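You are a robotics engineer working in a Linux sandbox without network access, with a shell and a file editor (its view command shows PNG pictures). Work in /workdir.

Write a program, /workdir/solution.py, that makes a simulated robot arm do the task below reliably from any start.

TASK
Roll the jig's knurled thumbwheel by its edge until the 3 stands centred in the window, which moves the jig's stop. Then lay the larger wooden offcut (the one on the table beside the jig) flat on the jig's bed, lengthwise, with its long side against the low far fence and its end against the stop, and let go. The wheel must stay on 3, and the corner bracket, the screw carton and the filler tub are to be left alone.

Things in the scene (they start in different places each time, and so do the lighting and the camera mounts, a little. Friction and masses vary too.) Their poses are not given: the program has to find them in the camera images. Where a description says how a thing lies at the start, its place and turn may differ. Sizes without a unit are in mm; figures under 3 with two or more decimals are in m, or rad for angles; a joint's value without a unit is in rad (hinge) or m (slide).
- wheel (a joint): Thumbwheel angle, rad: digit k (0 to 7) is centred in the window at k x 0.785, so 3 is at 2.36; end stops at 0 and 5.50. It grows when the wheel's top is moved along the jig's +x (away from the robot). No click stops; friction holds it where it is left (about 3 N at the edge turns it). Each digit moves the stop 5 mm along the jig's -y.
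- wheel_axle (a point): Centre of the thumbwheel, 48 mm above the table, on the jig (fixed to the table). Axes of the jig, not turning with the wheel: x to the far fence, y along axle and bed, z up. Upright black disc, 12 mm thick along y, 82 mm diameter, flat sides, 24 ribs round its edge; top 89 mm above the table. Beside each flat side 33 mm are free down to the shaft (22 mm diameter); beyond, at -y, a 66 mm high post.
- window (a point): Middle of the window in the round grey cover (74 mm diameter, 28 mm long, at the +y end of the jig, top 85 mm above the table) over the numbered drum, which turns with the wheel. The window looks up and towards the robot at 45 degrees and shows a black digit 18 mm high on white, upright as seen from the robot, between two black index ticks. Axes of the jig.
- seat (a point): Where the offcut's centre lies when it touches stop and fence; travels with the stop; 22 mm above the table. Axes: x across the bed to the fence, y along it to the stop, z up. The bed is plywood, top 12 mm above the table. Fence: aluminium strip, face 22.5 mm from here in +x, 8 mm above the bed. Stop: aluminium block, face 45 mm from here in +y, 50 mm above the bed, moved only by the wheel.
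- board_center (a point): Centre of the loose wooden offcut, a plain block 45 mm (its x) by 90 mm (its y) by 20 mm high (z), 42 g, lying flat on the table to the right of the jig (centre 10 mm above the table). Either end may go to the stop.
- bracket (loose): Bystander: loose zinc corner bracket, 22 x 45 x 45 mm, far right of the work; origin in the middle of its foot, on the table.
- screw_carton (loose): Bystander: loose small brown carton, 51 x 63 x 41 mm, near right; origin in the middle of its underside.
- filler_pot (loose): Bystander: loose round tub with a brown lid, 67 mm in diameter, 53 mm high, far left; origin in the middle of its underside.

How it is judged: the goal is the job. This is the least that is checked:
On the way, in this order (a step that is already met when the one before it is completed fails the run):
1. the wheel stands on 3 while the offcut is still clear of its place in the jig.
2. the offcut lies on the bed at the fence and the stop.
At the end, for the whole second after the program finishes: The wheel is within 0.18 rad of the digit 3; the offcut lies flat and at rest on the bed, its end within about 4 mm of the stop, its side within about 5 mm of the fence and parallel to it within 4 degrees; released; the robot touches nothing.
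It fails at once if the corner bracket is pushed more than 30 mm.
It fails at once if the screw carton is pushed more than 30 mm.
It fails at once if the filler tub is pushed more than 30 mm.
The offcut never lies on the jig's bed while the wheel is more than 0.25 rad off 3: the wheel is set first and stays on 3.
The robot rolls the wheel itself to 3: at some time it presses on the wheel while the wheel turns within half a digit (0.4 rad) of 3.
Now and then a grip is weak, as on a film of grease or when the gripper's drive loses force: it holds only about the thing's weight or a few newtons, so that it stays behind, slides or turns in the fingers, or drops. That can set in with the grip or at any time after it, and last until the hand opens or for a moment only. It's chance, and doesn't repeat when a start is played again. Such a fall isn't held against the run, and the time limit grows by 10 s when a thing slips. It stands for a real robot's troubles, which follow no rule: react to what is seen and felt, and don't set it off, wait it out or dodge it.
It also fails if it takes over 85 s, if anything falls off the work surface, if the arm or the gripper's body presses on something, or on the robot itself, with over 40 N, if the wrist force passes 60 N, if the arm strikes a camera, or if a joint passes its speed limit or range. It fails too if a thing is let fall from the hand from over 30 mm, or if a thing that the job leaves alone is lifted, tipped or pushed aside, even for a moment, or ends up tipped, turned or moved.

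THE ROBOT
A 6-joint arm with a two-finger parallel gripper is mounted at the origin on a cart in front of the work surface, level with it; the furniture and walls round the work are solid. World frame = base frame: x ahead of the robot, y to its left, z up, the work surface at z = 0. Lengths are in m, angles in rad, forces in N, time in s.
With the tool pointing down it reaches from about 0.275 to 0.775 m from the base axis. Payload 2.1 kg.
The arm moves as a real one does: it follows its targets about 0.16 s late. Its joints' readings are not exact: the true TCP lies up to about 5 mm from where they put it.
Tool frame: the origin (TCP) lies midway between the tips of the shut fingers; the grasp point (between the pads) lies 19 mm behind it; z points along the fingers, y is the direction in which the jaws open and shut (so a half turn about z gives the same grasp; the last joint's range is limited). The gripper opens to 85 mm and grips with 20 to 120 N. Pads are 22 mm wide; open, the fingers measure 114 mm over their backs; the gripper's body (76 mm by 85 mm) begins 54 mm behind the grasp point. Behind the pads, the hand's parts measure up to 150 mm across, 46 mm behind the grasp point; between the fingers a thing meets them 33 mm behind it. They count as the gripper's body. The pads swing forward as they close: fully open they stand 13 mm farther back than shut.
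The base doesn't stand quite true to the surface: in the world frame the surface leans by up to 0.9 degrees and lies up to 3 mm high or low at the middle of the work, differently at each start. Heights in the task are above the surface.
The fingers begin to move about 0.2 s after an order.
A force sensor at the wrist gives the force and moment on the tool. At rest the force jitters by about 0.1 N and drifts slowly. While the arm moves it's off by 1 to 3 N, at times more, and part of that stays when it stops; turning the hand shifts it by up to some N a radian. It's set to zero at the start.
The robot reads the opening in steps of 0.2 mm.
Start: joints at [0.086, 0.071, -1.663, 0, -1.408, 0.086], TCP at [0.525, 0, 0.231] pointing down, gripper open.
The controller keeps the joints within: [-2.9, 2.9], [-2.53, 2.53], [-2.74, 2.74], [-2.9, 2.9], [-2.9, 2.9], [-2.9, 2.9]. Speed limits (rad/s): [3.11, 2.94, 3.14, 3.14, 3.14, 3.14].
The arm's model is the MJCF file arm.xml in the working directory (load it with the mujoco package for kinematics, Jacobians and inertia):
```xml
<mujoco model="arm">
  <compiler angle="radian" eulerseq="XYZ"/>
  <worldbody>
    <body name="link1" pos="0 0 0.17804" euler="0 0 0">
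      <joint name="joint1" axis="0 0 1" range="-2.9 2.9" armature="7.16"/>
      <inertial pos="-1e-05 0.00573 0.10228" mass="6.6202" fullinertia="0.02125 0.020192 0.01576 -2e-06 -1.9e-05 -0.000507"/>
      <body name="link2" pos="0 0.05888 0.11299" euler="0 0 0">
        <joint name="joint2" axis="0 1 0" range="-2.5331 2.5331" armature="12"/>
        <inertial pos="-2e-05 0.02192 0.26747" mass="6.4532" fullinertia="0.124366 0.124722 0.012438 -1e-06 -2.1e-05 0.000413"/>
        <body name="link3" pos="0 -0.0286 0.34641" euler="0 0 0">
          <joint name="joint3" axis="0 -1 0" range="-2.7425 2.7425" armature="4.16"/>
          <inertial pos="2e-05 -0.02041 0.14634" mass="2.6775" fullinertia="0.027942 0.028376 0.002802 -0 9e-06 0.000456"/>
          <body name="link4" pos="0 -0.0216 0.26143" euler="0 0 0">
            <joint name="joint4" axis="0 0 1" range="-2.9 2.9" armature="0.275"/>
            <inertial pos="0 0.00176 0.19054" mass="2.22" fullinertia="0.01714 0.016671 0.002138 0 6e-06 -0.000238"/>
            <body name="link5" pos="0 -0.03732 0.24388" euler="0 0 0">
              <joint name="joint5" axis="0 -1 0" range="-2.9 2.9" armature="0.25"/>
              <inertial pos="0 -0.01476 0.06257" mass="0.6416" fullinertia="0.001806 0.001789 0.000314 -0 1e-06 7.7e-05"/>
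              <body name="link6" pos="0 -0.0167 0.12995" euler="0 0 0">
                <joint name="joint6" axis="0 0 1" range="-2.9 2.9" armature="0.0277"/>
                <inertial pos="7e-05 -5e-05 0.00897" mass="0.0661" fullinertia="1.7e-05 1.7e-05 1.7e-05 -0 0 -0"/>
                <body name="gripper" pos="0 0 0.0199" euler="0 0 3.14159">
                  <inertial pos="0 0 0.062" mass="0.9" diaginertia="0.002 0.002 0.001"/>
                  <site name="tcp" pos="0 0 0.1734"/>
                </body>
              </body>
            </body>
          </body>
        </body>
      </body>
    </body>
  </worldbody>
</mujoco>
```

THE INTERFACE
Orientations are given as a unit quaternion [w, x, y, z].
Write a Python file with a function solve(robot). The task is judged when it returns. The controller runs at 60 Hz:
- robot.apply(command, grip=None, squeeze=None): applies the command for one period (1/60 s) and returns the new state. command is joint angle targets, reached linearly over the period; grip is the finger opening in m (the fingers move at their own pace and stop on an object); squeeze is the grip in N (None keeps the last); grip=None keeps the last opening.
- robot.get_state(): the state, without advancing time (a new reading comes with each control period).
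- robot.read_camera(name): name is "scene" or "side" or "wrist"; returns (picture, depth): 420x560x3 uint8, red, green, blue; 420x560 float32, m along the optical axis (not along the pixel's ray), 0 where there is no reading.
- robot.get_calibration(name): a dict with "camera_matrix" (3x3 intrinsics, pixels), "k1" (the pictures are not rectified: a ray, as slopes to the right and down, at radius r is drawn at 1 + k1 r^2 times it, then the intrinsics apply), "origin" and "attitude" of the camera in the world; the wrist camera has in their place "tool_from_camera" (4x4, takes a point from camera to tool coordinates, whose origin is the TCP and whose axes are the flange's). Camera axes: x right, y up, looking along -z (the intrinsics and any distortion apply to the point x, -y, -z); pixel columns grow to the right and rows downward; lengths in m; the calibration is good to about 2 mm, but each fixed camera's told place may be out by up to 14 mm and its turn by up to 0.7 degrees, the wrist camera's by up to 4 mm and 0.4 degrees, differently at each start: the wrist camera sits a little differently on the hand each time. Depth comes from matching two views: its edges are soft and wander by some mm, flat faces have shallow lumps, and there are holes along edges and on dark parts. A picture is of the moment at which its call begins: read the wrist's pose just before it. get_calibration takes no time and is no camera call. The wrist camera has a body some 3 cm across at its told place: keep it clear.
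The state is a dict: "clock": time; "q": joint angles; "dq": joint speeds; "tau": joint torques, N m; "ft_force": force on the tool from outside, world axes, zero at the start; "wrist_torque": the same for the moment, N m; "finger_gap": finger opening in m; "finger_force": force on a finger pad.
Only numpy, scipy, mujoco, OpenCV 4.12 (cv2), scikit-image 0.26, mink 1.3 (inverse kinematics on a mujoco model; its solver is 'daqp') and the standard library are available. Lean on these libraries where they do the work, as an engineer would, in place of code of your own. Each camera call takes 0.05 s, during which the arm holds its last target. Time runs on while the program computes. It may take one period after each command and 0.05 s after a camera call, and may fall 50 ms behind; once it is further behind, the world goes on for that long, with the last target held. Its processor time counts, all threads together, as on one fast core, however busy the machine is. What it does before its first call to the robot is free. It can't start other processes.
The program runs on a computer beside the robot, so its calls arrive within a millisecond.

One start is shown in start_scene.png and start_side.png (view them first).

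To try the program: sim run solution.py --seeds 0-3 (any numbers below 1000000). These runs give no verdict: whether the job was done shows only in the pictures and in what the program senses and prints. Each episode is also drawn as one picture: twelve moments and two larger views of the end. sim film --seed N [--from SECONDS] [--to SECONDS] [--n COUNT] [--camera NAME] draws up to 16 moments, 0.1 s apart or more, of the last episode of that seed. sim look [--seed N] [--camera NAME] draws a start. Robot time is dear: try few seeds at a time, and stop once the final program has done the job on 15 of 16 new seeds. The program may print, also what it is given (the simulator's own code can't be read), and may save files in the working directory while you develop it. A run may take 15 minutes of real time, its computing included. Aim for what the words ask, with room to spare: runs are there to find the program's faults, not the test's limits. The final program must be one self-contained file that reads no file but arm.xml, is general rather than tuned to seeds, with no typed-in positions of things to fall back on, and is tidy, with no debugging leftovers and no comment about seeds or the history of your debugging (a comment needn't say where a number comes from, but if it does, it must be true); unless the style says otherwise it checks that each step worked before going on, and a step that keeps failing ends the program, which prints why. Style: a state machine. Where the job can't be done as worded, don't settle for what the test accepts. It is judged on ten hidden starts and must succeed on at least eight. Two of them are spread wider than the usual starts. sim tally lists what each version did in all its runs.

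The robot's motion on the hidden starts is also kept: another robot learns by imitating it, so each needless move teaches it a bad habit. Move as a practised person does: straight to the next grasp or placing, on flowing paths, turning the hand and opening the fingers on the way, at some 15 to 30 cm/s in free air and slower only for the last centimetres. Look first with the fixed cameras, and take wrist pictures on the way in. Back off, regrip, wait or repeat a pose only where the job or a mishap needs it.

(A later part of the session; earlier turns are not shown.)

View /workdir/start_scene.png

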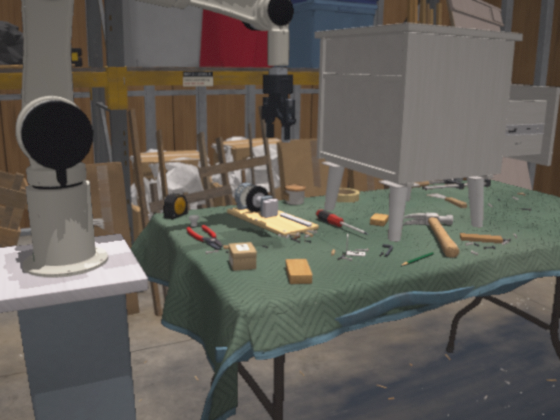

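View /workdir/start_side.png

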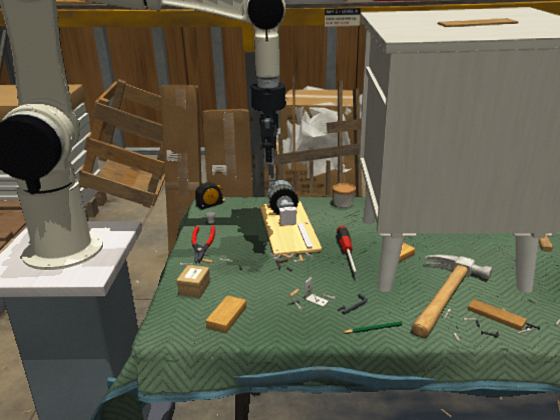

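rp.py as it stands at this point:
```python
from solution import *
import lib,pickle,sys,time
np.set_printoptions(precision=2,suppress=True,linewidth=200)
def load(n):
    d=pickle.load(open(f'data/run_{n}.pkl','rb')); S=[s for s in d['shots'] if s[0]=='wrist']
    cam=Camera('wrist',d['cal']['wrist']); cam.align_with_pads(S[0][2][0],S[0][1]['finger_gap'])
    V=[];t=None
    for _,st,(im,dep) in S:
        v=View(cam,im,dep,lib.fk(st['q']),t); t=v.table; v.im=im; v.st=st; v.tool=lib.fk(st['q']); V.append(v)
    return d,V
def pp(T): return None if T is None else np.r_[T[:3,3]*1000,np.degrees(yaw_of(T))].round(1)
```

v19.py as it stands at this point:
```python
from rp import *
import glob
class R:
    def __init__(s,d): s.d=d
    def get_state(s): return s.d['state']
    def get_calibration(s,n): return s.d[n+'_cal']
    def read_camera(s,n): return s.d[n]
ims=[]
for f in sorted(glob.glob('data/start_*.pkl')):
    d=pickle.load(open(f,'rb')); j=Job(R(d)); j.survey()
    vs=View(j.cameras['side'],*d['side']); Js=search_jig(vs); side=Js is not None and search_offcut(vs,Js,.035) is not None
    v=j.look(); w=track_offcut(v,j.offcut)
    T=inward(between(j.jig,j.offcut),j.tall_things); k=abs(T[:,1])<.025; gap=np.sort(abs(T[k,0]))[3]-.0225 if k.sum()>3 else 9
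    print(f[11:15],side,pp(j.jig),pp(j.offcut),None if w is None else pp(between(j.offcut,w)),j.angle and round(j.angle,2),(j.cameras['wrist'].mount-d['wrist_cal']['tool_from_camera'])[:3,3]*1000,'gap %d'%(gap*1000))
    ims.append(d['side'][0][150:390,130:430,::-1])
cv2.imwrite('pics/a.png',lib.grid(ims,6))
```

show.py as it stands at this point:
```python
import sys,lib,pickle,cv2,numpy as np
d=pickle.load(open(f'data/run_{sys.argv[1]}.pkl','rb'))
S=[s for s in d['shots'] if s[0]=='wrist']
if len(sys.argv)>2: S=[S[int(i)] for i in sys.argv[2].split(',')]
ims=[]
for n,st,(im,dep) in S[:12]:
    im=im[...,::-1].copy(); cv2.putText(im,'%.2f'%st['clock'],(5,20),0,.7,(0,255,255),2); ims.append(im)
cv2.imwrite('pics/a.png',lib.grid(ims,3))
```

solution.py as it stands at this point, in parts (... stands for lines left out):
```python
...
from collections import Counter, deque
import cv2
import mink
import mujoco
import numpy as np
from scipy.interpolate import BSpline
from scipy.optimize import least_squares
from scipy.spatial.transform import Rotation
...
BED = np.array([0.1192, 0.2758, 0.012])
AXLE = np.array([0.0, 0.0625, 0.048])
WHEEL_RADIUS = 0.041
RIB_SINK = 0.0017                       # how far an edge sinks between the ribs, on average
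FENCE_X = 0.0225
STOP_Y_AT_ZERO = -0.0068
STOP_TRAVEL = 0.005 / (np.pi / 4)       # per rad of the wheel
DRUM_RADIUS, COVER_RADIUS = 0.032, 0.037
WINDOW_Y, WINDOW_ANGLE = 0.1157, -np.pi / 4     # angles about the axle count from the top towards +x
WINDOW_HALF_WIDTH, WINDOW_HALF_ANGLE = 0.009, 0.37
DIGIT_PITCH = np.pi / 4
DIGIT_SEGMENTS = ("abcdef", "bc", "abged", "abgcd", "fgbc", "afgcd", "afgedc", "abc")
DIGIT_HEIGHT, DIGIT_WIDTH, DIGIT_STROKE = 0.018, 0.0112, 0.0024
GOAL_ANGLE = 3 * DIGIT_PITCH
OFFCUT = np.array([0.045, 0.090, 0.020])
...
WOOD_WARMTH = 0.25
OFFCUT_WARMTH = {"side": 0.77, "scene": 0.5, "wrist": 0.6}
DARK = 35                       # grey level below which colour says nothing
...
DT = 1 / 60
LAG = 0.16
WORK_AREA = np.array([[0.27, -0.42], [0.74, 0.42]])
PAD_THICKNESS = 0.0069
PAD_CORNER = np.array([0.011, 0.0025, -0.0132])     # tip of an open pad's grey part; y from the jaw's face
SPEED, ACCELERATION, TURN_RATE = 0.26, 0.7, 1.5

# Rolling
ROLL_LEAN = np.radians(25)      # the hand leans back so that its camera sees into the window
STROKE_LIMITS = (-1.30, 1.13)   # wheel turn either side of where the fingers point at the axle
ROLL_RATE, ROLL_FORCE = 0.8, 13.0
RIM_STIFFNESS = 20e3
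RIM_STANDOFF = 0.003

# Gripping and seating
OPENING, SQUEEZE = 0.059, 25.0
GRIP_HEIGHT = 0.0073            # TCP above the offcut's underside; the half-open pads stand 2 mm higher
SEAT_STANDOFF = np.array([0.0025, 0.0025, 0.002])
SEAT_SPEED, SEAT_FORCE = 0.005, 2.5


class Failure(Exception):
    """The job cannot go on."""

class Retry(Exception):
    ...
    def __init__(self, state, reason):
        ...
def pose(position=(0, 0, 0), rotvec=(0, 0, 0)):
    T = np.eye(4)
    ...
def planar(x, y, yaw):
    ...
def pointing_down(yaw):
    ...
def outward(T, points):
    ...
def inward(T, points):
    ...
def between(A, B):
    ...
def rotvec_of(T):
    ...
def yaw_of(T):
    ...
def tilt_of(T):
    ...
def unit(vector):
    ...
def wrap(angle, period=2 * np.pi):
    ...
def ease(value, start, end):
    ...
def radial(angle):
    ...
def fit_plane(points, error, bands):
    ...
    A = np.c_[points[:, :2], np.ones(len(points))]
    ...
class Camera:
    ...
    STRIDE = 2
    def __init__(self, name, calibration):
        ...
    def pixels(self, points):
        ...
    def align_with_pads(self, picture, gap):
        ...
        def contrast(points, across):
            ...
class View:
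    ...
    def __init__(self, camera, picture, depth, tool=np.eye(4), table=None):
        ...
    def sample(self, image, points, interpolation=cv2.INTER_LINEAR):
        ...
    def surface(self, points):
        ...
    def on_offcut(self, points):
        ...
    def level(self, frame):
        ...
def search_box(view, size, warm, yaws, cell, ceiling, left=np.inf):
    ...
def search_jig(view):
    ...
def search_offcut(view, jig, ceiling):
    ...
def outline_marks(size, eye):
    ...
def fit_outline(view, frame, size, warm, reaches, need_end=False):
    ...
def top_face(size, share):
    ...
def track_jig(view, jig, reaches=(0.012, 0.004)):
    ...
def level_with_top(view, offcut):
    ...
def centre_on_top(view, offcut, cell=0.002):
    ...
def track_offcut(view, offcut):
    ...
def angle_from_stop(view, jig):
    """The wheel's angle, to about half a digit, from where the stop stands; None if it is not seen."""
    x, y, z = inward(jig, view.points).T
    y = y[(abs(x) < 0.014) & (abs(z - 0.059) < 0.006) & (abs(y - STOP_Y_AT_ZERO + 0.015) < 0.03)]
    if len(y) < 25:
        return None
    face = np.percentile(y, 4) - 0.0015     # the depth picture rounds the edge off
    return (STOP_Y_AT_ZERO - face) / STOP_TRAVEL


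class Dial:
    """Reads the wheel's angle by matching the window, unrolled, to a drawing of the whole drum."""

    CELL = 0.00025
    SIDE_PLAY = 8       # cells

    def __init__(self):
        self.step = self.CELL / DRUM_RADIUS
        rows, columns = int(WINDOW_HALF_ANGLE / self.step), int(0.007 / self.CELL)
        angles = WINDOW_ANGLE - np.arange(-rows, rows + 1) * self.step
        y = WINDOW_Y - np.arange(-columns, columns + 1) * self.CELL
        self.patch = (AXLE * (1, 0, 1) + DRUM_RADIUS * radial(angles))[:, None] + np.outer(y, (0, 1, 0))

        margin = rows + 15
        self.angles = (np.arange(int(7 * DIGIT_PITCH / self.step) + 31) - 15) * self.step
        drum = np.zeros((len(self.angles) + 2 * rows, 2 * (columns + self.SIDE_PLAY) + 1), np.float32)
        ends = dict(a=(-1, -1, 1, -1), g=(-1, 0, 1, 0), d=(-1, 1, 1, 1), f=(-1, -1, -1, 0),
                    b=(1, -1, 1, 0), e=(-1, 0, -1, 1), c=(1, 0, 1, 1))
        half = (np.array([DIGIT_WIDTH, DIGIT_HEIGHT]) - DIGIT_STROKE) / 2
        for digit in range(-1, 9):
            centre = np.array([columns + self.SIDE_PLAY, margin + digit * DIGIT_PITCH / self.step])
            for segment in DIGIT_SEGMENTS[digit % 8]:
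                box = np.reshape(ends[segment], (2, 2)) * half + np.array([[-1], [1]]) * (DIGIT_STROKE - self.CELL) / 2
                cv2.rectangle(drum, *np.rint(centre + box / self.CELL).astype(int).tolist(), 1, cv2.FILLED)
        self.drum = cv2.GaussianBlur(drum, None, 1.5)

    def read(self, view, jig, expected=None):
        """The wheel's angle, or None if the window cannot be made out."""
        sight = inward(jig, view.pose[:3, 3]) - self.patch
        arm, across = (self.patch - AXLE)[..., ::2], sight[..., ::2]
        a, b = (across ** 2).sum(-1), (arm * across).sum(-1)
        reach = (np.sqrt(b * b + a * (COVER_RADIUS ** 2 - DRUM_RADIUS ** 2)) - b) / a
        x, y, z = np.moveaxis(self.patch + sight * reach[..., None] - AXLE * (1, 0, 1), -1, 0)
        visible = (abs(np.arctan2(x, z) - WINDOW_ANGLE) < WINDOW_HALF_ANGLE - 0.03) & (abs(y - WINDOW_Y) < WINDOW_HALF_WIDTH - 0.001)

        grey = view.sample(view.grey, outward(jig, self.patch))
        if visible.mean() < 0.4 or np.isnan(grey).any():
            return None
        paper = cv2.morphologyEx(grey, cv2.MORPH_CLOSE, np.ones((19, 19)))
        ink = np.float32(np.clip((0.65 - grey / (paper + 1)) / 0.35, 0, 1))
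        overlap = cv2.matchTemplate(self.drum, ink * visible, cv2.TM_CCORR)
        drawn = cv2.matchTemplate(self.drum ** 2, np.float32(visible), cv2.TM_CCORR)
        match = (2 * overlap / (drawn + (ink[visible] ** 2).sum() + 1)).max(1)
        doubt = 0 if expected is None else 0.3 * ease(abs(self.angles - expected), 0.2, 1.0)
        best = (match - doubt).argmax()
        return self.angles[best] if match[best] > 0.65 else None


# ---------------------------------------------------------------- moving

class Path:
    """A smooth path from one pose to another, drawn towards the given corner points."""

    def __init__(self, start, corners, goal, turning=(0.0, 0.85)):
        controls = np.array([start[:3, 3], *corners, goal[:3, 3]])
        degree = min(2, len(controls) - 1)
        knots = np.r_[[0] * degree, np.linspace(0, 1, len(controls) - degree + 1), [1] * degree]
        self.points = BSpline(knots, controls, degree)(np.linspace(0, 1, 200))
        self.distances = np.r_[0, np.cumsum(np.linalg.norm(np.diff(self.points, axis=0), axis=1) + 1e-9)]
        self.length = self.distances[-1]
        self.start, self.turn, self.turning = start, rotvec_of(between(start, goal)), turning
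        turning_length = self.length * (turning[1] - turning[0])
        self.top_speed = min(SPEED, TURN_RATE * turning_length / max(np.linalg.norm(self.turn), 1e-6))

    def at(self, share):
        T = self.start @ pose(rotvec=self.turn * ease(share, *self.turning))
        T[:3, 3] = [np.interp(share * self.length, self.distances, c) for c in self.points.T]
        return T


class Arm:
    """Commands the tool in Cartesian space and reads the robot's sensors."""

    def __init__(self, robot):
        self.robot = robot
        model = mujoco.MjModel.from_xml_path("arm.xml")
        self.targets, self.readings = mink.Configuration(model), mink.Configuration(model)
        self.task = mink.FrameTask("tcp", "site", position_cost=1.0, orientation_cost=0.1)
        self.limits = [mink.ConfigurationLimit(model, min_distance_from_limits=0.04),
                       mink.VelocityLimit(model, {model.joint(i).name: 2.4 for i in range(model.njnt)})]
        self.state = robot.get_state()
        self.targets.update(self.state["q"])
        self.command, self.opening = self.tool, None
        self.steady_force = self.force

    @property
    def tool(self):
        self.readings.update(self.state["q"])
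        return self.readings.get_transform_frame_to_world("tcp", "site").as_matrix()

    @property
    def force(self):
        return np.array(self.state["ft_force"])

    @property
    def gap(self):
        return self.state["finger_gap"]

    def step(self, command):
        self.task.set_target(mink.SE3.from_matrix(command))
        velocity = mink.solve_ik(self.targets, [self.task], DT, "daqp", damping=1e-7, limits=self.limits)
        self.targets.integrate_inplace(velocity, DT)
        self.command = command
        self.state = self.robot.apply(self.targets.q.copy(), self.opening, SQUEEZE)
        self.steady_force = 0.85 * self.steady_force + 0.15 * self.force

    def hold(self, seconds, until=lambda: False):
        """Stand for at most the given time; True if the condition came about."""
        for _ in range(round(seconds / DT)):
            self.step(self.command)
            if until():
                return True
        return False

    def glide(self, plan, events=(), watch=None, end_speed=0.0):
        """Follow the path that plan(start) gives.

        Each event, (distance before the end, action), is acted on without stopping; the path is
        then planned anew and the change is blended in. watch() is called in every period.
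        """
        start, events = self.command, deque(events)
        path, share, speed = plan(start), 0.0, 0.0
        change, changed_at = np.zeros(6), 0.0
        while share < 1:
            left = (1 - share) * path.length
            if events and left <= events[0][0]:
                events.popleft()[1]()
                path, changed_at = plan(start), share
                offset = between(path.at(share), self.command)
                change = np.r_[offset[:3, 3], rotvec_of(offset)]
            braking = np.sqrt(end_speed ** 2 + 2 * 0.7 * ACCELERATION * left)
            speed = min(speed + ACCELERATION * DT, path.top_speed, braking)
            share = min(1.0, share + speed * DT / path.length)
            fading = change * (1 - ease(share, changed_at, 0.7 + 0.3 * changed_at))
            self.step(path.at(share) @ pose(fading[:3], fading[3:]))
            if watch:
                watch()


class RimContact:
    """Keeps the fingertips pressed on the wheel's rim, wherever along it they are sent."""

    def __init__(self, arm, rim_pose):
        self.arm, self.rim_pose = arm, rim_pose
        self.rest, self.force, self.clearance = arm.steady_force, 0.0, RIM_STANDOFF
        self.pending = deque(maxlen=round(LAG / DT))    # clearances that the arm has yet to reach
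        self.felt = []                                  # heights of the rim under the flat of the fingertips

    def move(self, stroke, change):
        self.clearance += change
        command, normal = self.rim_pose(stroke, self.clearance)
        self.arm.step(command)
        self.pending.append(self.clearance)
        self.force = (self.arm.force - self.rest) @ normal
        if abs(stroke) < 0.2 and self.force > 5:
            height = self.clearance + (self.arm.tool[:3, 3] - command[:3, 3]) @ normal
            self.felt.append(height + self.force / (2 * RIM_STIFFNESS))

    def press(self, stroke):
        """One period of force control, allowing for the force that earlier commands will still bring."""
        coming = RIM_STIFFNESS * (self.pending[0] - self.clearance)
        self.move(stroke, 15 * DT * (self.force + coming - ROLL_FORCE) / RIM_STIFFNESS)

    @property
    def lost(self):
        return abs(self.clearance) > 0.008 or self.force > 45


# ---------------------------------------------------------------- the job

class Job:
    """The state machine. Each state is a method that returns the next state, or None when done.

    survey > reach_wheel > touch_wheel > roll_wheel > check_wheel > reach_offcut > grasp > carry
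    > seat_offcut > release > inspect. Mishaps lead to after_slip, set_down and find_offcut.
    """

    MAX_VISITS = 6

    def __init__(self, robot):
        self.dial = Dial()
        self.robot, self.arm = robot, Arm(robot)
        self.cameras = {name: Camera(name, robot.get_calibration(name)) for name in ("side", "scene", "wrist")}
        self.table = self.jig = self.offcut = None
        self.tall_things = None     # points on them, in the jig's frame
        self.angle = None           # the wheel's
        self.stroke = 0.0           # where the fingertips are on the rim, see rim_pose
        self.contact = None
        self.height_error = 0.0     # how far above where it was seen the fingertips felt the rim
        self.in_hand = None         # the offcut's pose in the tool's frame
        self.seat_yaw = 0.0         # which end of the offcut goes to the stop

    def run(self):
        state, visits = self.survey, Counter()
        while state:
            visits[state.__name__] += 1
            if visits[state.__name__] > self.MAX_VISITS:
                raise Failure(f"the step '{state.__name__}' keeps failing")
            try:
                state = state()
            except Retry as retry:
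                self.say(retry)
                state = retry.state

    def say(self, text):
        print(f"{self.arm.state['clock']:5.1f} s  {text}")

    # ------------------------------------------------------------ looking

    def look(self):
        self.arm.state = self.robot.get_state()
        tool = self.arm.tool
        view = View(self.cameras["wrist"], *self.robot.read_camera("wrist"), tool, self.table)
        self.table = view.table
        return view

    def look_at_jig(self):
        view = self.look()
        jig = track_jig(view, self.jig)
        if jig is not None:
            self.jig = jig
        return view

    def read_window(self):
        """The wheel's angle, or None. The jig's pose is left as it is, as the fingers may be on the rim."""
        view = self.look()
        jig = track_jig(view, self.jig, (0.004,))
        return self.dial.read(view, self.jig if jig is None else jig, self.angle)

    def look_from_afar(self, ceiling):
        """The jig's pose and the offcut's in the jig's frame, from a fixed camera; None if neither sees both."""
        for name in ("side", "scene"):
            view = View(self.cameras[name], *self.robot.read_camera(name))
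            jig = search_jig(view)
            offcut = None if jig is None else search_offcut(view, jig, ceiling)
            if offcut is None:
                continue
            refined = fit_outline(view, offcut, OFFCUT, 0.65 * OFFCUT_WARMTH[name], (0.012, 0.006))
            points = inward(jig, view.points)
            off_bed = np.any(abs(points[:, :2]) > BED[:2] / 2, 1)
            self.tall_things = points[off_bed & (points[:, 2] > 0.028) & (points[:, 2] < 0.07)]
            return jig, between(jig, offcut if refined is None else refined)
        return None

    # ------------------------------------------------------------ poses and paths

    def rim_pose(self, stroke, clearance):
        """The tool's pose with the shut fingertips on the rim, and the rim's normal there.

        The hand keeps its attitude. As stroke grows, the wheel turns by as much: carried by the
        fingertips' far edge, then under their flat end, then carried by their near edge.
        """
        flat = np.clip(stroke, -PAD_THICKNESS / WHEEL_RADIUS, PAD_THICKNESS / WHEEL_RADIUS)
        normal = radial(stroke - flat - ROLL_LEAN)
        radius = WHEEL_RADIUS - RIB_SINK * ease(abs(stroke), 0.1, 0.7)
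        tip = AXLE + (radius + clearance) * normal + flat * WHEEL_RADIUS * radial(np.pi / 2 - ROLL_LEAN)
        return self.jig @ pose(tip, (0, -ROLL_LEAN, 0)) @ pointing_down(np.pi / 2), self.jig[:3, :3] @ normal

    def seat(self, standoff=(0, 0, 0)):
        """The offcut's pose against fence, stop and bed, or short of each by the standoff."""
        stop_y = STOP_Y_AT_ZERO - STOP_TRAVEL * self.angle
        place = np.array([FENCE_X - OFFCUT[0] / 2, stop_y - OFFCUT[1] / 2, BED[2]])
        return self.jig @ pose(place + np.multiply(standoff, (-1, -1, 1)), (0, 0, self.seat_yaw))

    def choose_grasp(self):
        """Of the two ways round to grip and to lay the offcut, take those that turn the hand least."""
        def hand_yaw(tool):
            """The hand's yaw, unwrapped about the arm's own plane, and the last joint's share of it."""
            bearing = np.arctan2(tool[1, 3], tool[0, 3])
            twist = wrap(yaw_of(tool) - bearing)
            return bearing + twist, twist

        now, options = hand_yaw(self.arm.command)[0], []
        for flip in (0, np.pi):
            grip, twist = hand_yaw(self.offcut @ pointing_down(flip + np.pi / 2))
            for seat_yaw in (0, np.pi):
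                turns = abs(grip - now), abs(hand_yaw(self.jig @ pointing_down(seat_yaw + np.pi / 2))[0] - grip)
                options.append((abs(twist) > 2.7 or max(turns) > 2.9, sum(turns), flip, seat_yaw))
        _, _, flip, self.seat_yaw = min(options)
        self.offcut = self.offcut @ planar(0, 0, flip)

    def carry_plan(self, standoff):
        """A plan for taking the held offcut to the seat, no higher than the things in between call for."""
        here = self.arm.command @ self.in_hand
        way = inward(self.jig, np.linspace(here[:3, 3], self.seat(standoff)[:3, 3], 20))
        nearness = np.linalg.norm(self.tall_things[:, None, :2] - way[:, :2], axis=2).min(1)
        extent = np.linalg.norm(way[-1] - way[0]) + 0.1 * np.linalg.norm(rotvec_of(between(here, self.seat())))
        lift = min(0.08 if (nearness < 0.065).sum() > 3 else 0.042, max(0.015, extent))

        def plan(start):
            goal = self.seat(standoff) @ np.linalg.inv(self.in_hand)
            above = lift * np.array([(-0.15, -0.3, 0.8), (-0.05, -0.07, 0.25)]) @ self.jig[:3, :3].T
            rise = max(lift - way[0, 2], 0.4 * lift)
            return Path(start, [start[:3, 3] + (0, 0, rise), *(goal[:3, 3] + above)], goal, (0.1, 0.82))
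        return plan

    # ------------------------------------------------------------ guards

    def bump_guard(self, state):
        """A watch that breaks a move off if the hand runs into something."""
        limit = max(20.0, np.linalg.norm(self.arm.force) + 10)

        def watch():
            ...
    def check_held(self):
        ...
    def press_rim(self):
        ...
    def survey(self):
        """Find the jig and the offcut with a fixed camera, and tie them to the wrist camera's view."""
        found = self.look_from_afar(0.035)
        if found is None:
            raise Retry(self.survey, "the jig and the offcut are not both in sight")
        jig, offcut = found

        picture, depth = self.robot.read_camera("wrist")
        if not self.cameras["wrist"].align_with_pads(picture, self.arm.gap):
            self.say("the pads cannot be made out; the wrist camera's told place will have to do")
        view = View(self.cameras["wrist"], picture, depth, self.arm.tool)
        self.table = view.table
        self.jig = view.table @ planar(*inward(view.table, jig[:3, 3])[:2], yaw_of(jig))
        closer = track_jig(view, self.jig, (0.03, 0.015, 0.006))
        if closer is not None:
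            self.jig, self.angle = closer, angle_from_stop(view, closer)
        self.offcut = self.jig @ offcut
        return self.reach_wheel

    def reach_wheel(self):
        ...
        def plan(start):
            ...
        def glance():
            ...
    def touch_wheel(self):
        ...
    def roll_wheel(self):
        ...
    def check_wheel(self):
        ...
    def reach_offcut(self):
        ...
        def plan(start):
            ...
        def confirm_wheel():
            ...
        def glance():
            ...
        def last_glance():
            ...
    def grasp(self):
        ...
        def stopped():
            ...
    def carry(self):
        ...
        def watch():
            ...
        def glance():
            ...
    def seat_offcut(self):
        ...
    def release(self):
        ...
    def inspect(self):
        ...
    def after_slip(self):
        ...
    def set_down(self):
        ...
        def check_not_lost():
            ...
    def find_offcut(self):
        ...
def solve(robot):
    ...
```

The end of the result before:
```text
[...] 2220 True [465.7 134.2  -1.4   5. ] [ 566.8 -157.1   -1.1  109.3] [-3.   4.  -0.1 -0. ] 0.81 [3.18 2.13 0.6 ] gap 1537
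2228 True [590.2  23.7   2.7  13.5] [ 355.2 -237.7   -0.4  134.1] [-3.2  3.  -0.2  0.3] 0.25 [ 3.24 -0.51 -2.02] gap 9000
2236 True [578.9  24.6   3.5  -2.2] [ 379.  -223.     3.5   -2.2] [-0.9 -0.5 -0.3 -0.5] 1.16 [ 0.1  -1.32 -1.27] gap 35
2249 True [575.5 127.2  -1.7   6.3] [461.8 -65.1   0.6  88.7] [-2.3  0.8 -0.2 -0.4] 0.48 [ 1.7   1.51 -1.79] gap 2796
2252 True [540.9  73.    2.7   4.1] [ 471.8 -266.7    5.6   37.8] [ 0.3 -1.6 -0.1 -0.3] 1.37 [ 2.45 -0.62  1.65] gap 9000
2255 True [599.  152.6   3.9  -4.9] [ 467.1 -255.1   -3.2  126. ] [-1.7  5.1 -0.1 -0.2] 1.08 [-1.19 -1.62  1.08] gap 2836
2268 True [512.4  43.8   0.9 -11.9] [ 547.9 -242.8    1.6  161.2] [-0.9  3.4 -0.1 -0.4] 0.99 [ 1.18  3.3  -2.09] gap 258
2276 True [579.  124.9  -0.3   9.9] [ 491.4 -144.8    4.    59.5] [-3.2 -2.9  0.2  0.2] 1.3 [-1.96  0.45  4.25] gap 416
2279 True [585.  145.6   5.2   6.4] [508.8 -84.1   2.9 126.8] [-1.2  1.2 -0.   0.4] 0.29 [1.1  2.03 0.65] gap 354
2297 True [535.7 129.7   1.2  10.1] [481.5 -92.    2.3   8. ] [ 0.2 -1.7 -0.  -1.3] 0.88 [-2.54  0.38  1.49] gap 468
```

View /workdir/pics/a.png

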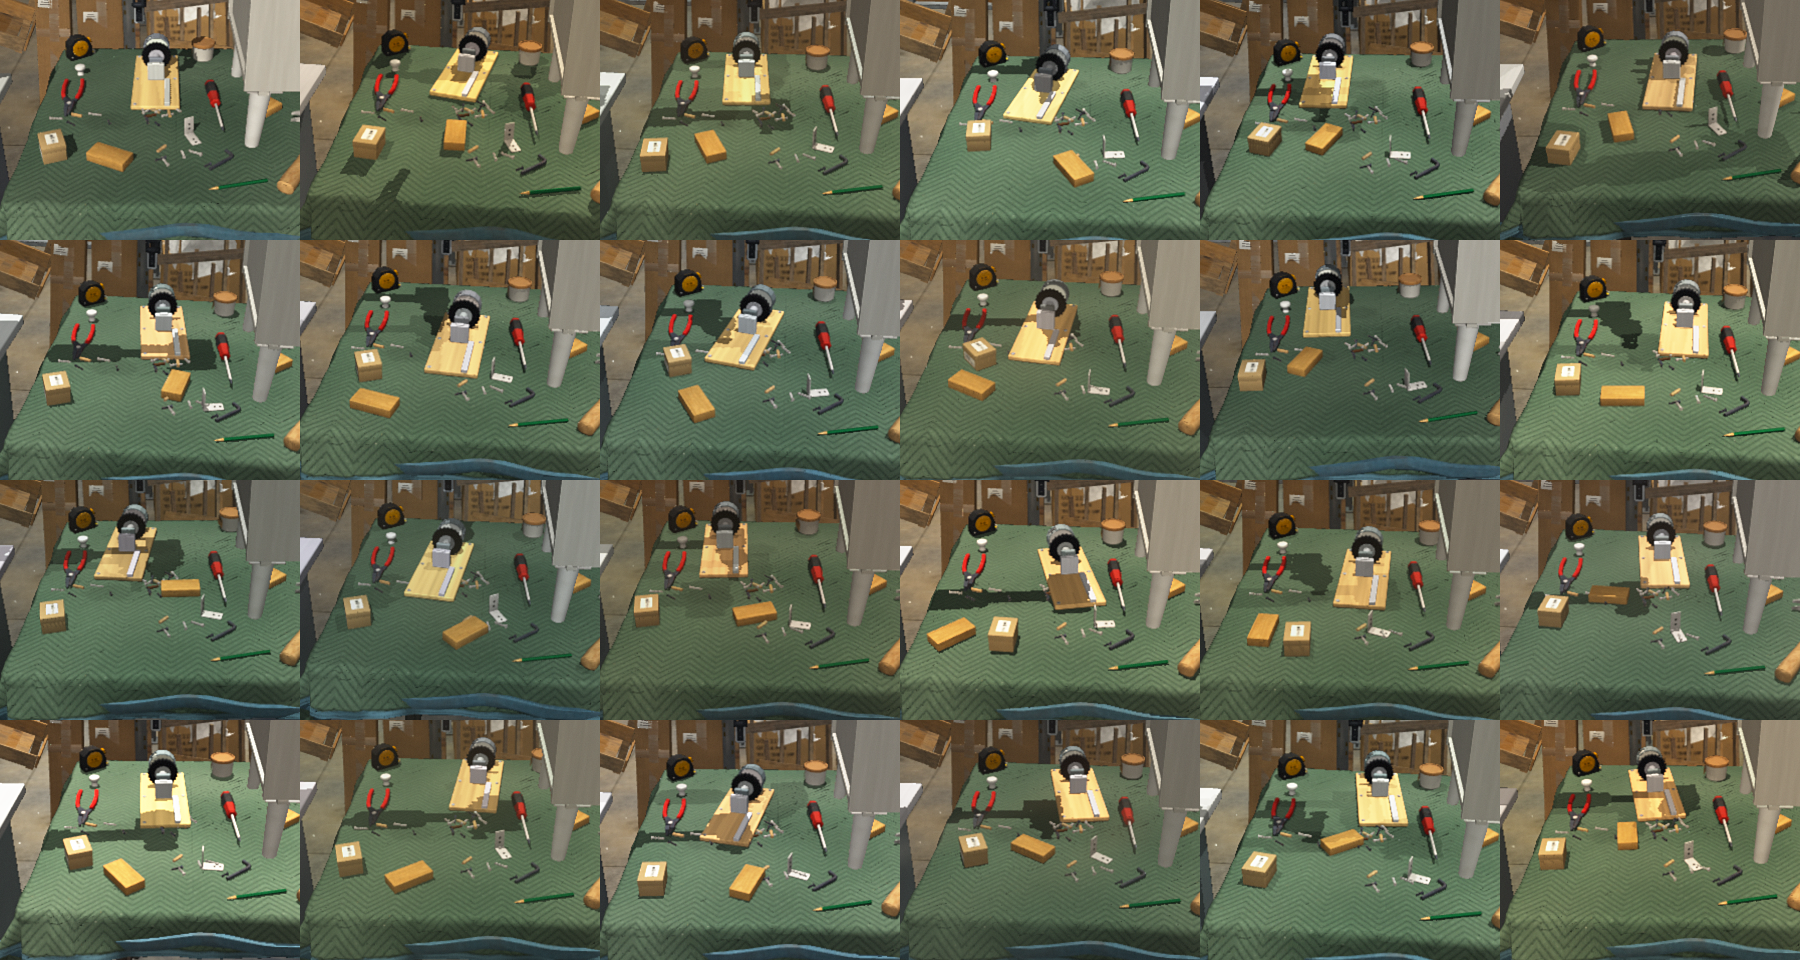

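```bash
cd /workdir; cat > v20.py <<'E'
from rp import *
import glob
class R:
    def __init__(s,d): s.d=d
    def get_state(s): return s.d['state']
    def get_calibration(s,n): return s.d[n+'_cal']
    def read_camera(s,n): return s.d[n]
for f in sorted(glob.glob('data/start_*.pkl')):
    d=pickle.load(open(f,'rb')); j=Job(R(d)); j.survey(); v=j.look(); w=track_offcut(v,j.offcut)
    dep=v.depth; hand=cv2.dilate(np.uint8((dep<.2)&(cv2.medianBlur(dep,5)<.2)),np.ones((15,15)))
    ok=((hand==0)&(dep>0))[::2,::2].ravel(); P=outward(v.pose,v.camera.rays*dep[::2,::2].reshape(-1,1))[ok]
    L=inward(j.jig,P); P=P[(L[:,2]>.026)&(L[:,2]<.06)&np.any(abs(L[:,:2])>BED[:2]/2,1)]
    T=inward(w,P); dist=np.linalg.norm(np.maximum(abs(T[:,:2])-OFFCUT[:2]/2,0),axis=1); k=abs(T[:,1])<.018
    print(f[11:15],'min %d'%(np.sort(dist)[3]*1000),'jaw side %d'%((np.sort(abs(T[k,0]))[2]-.0225)*1000 if k.sum()>2 else 999),end=' | ')
print()
class R:
    def get_state(s): return dict(q=np.array([0.086,0.071,-1.663,0,-1.408,0.086]),ft_force=np.zeros(3),clock=0)
    def get_calibration(s,n): return d['wrist_cal']
    def apply(s,q,g,sq): s.Q.append(q); return dict(q=q,ft_force=np.zeros(3),clock=0)
for x in (.40,.42,.44):
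  for y in (-.06,.06):
    for yaw in (-20,20):
        r=R(); r.Q=[]; j=Job(r); j.jig=planar(x,y,np.radians(yaw)); g,n=j.rim_pose(-1.3,0)
        j.arm.glide(lambda s:Path(s,[g[:3,3]+.03*n],g,(0,.9))); j.arm.hold(.2); e=np.linalg.norm(j.arm.tool[:3,3]-g[:3,3])
        print(x,y,yaw,round(e*1000,2),np.degrees(np.linalg.norm(rotvec_of(between(g,j.arm.tool)))).round(1),r.Q[-1])
E
python v20.py
```

```text
2112 min 43 jaw side 999 | 2114 min 88 jaw side 88 | 2116 min 78 jaw side 999 | 2117 min 60 jaw side 60 | 2145 min 67 jaw side 132 | 2148 min 72 jaw side 999 | 2151 min 48 jaw side 999 | 2159 min 53 jaw side 999 | 2177 min 204 jaw side 999 | 2185 min 30 jaw side 63 | 2188 min 220 jaw side 220 | 2191 min 47 jaw side 999 | 2209 min 59 jaw side 999 | 2212 min 54 jaw side 999 | 2220 min 29 jaw side 999 | 2228 min 38 jaw side 999 | 2236 min 27 jaw side 29 | 2249 min 90 jaw side 999 | 2252 min 38 jaw side 999 | 2255 min 172 jaw side 999 | 2268 min 49 jaw side 999 | 2276 min 57 jaw side 999 | 2279 min 124 jaw side 250 | 2297 min 112 jaw side 999 | 
0.4 -0.06 -20 0.0 0.0 [ 0.4  -0.58 -2.7  -0.44 -0.74 -0.54]
0.4 -0.06 20 1.32 2.5 [-0.12 -0.75 -2.7   0.28 -0.85 -2.2 ]
0.4 0.06 -20 0.0 0.0 [ 0.75 -0.34 -2.55 -0.55 -0.8  -0.11]
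0.4 0.06 20 2.29 4.4 [ 0.43 -0.71 -2.7  -0.01 -0.79 -1.49]
0.42 -0.06 -20 0.0 0.0 [ 0.37 -0.48 -2.64 -0.45 -0.7  -0.55]
0.42 -0.06 20 0.0 0.0 [-0.09 -0.71 -2.69  0.26 -0.77 -2.16]
0.42 0.06 -20 0.0 0.0 [ 0.7  -0.28 -2.5  -0.56 -0.77 -0.14]
0.42 0.06 20 0.72 1.4 [ 0.42 -0.68 -2.7  -0.03 -0.71 -1.48]
0.44 -0.06 -20 0.0 0.0 [ 0.34 -0.39 -2.58 -0.46 -0.66 -0.56]
0.44 -0.06 20 0.0 0.0 [-0.08 -0.59 -2.63  0.27 -0.72 -2.17]
0.44 0.06 -20 0.0 0.0 [ 0.67 -0.21 -2.46 -0.56 -0.74 -0.17]
0.44 0.06 20 0.0 0.0 [ 0.4  -0.6  -2.67 -0.04 -0.64 -1.49]
```

```bash
cd /workdir; python - <<'E'
s=open('solution.py').read()
def rep(a,b,n=1):
    global s
    assert s.count(a)>=1,a
    s=s.replace(a,b)
def cut(a,b,new):
    global s
    i=s.index(a); j=s.index(b,i); s=s[:i]+new+s[j:]
cut("    def carry_plan","    # ------------------------------------------------------------ guards",'''    def carry_plan(self, standoff):
        """A plan for taking the held offcut to the seat: in an arc over the bystanders, lower if it is near."""
        held = self.arm.command @ self.in_hand
        to_go = between(held, self.seat(standoff))
        lift = np.clip(np.linalg.norm(to_go[:3, 3]) + 0.1 * np.linalg.norm(rotvec_of(to_go)), 0.015, CARRY_HEIGHT)
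        rise = np.array([0, 0, max(lift - inward(self.jig, held[:3, 3])[2], 0.3 * lift)])

        def plan(start):
            goal = self.seat(standoff) @ np.linalg.inv(self.in_hand)
            here, there = start[:3, 3], goal[:3, 3]
            leaving = [here + 0.75 * rise, here + rise + 0.3 * (there - here) * (1, 1, 0)]
            arriving = there + lift * np.array([(-0.15, -0.3, 0.7), (-0.05, -0.07, 0.22)]) @ self.jig[:3, :3].T
            return Path(start, [*leaving, *arriving], goal, (0.1, 0.82))
        return plan

''')
cut("            points = inward(jig, view.points)\n            off_bed","            return jig, between","")
rep("        self.tall_things = None     # points on them, in the jig's frame\n","")
rep("SEAT_STANDOFF = np","CARRY_HEIGHT = 0.075\nSEAT_STANDOFF = np")
rep("ROLL_LEAN = np.radians(25)      # the hand leans back so that its camera sees into the window\n",
"""# The hand leans back so that its camera sees into the window; less so near the base, to spare the elbow.
LEAN_BY_REACH = ((0.41, 0.48), np.radians((18, 25)))
""")
rep("        normal = radial(stroke - flat - ROLL_LEAN)","        normal = radial(stroke - flat - self.lean)")
rep("ROLL_LEAN","self.lean")
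rep("        self.stroke = 0.0  ","        self.lean = 0.0             # the hand's, while it rolls the wheel\n        self.stroke = 0.0  ")
rep("        self.offcut = self.jig @ offcut\n","        self.offcut = self.jig @ offcut\n        self.lean = np.interp(np.linalg.norm(outward(self.jig, AXLE)[:2]), *LEAN_BY_REACH)\n")
open('solution.py','w').write(s)
E
cat solution.py rec_tail.py > dev.py; (cat dev.py; echo "LEAN_BY_REACH=((0,1),np.radians((18,18)))") > devL.py
sim run dev.py --seeds 34; sim run dev.py --seeds 36; sim run devL.py --seeds 5
```

```text
seed 34: ran (13.57 s, 0.05 s of it while the program computed)
  peaks (forces smoothed over 0.04 s; joint_speed as a share of its limit): {'wrist_N': 18.01, 'joint_speed': 0.51}
  printed:
      1.9 s  the window shows 0.86
      5.8 s  the wheel is rolled to 2.94
     12.2 s  the offcut lies 0.5 mm from the fence and -0.5 mm from the stop, 0.1 degrees askew
     12.2 s  done
    data/run_2360.pkl
seed 34 drawn, picture: /workdir/pics/film_46_34.png
1 run
seed 36: ran (10.74 s, 0.07 s of it while the program computed)
  peaks (forces smoothed over 0.04 s; joint_speed as a share of its limit): {'wrist_N': 22.09, 'joint_speed': 0.47}
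  printed:
      1.7 s  the window shows 1.23
      5.0 s  the wheel is rolled to 2.70
      6.0 s  the wheel is rolled to 3.31
      6.9 s  the wheel is rolled to 3.09
      7.6 s  the wheel is rolled to 2.71
      8.5 s  the wheel is rolled to 3.23
      9.4 s  the wheel is rolled to 3.08
      9.4 s  giving up: the step 'roll_wheel' keeps failing
    data/run_2379.pkl
seed 36 drawn, picture: /workdir/pics/film_47_36.png
1 run
seed 5: ran (13.82 s, 0.09 s of it while the program computed)
  peaks (forces smoothed over 0.04 s; joint_speed as a share of its limit): {'wrist_N': 18.87, 'joint_speed': 0.46}
  printed:
      1.8 s  the window shows 0.09
      6.2 s  the wheel is rolled to 2.97
     12.5 s  the offcut lies 0.6 mm from the fence and -0.3 mm from the stop, -0.1 degrees askew
     12.5 s  done
    data/run_2399.pkl
seed 5 drawn, picture: /workdir/pics/film_48_5.png
1 run
```

```bash
cd /workdir; python show.py 2379; cp pics/a.png pics/b.png; cat > v21.py <<'E'
from rp import *
dial=Dial(); ims=[]
for n in sys.argv[1:]:
  d,V=load(n); J=track_jig(V[2],track_jig(V[0],search_jig(V[0])))
  for v in V[1:10]:
    if v.st['finger_gap']>.03: continue
    Jv=track_jig(v,J,(.004,)); print(n,v.st['clock'],pp(None if Jv is None else between(J,Jv)),dial.read(v,J if Jv is None else Jv))
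    g=np.nan_to_num(v.sample(v.grey,outward(J if Jv is None else Jv,dial.patch))); paper=cv2.morphologyEx(g,cv2.MORPH_CLOSE,np.ones((19,19))); ink=np.clip((.65-g/(paper+1))/.35,0,1)
    ims.append(cv2.resize(np.vstack([g,ink*255]).astype('uint8'),None,fx=3,fy=3))
cv2.imwrite('pics/a.png',lib.grid(ims,9))
E
python v21.py 2379 2360
```

View /workdir/pics/b.png

View /workdir/pics/a.png

```text
2379 0.9083 [ 1.6 -1.1  0.4  0. ] 0.9296875
2379 1.3083 [-0.1 -0.1  0.2 -0. ] 0.96875
2379 3.8917 [-0.2 -0.2 -0.   0. ] 1.8359375
2379 5.0083 [ 0.2 -0.4 -0.2  0.2] 2.1171875
2379 5.975 [ 0.3 -0.5  0.   0.2] 2.6015625
2379 6.9417 [ 0.3 -0.4 -0.1  0.2] 2.4296875
2379 7.575 [ 0.2 -0.4 -0.   0.2] 1.3359375
2379 8.525 [ 0.3 -0.5 -0.1  0.2] 2.53125
2379 9.3917 [ 0.3 -0.4 -0.2  0.3] 2.421875
2360 1.2 [ 0.8 -1.5 -0.1  0. ] 0.671875
2360 1.5 [-0.  0.  0. -0.] 0.671875
2360 4.5 [-0.   0.3 -0.2  0.1] 1.6484375
2360 5.7833 [ 0.4  0.1 -0.5  0.1] 2.3125
2360 6.1333 [ 0.4  0.1 -0.4  0.1] 2.3125
```

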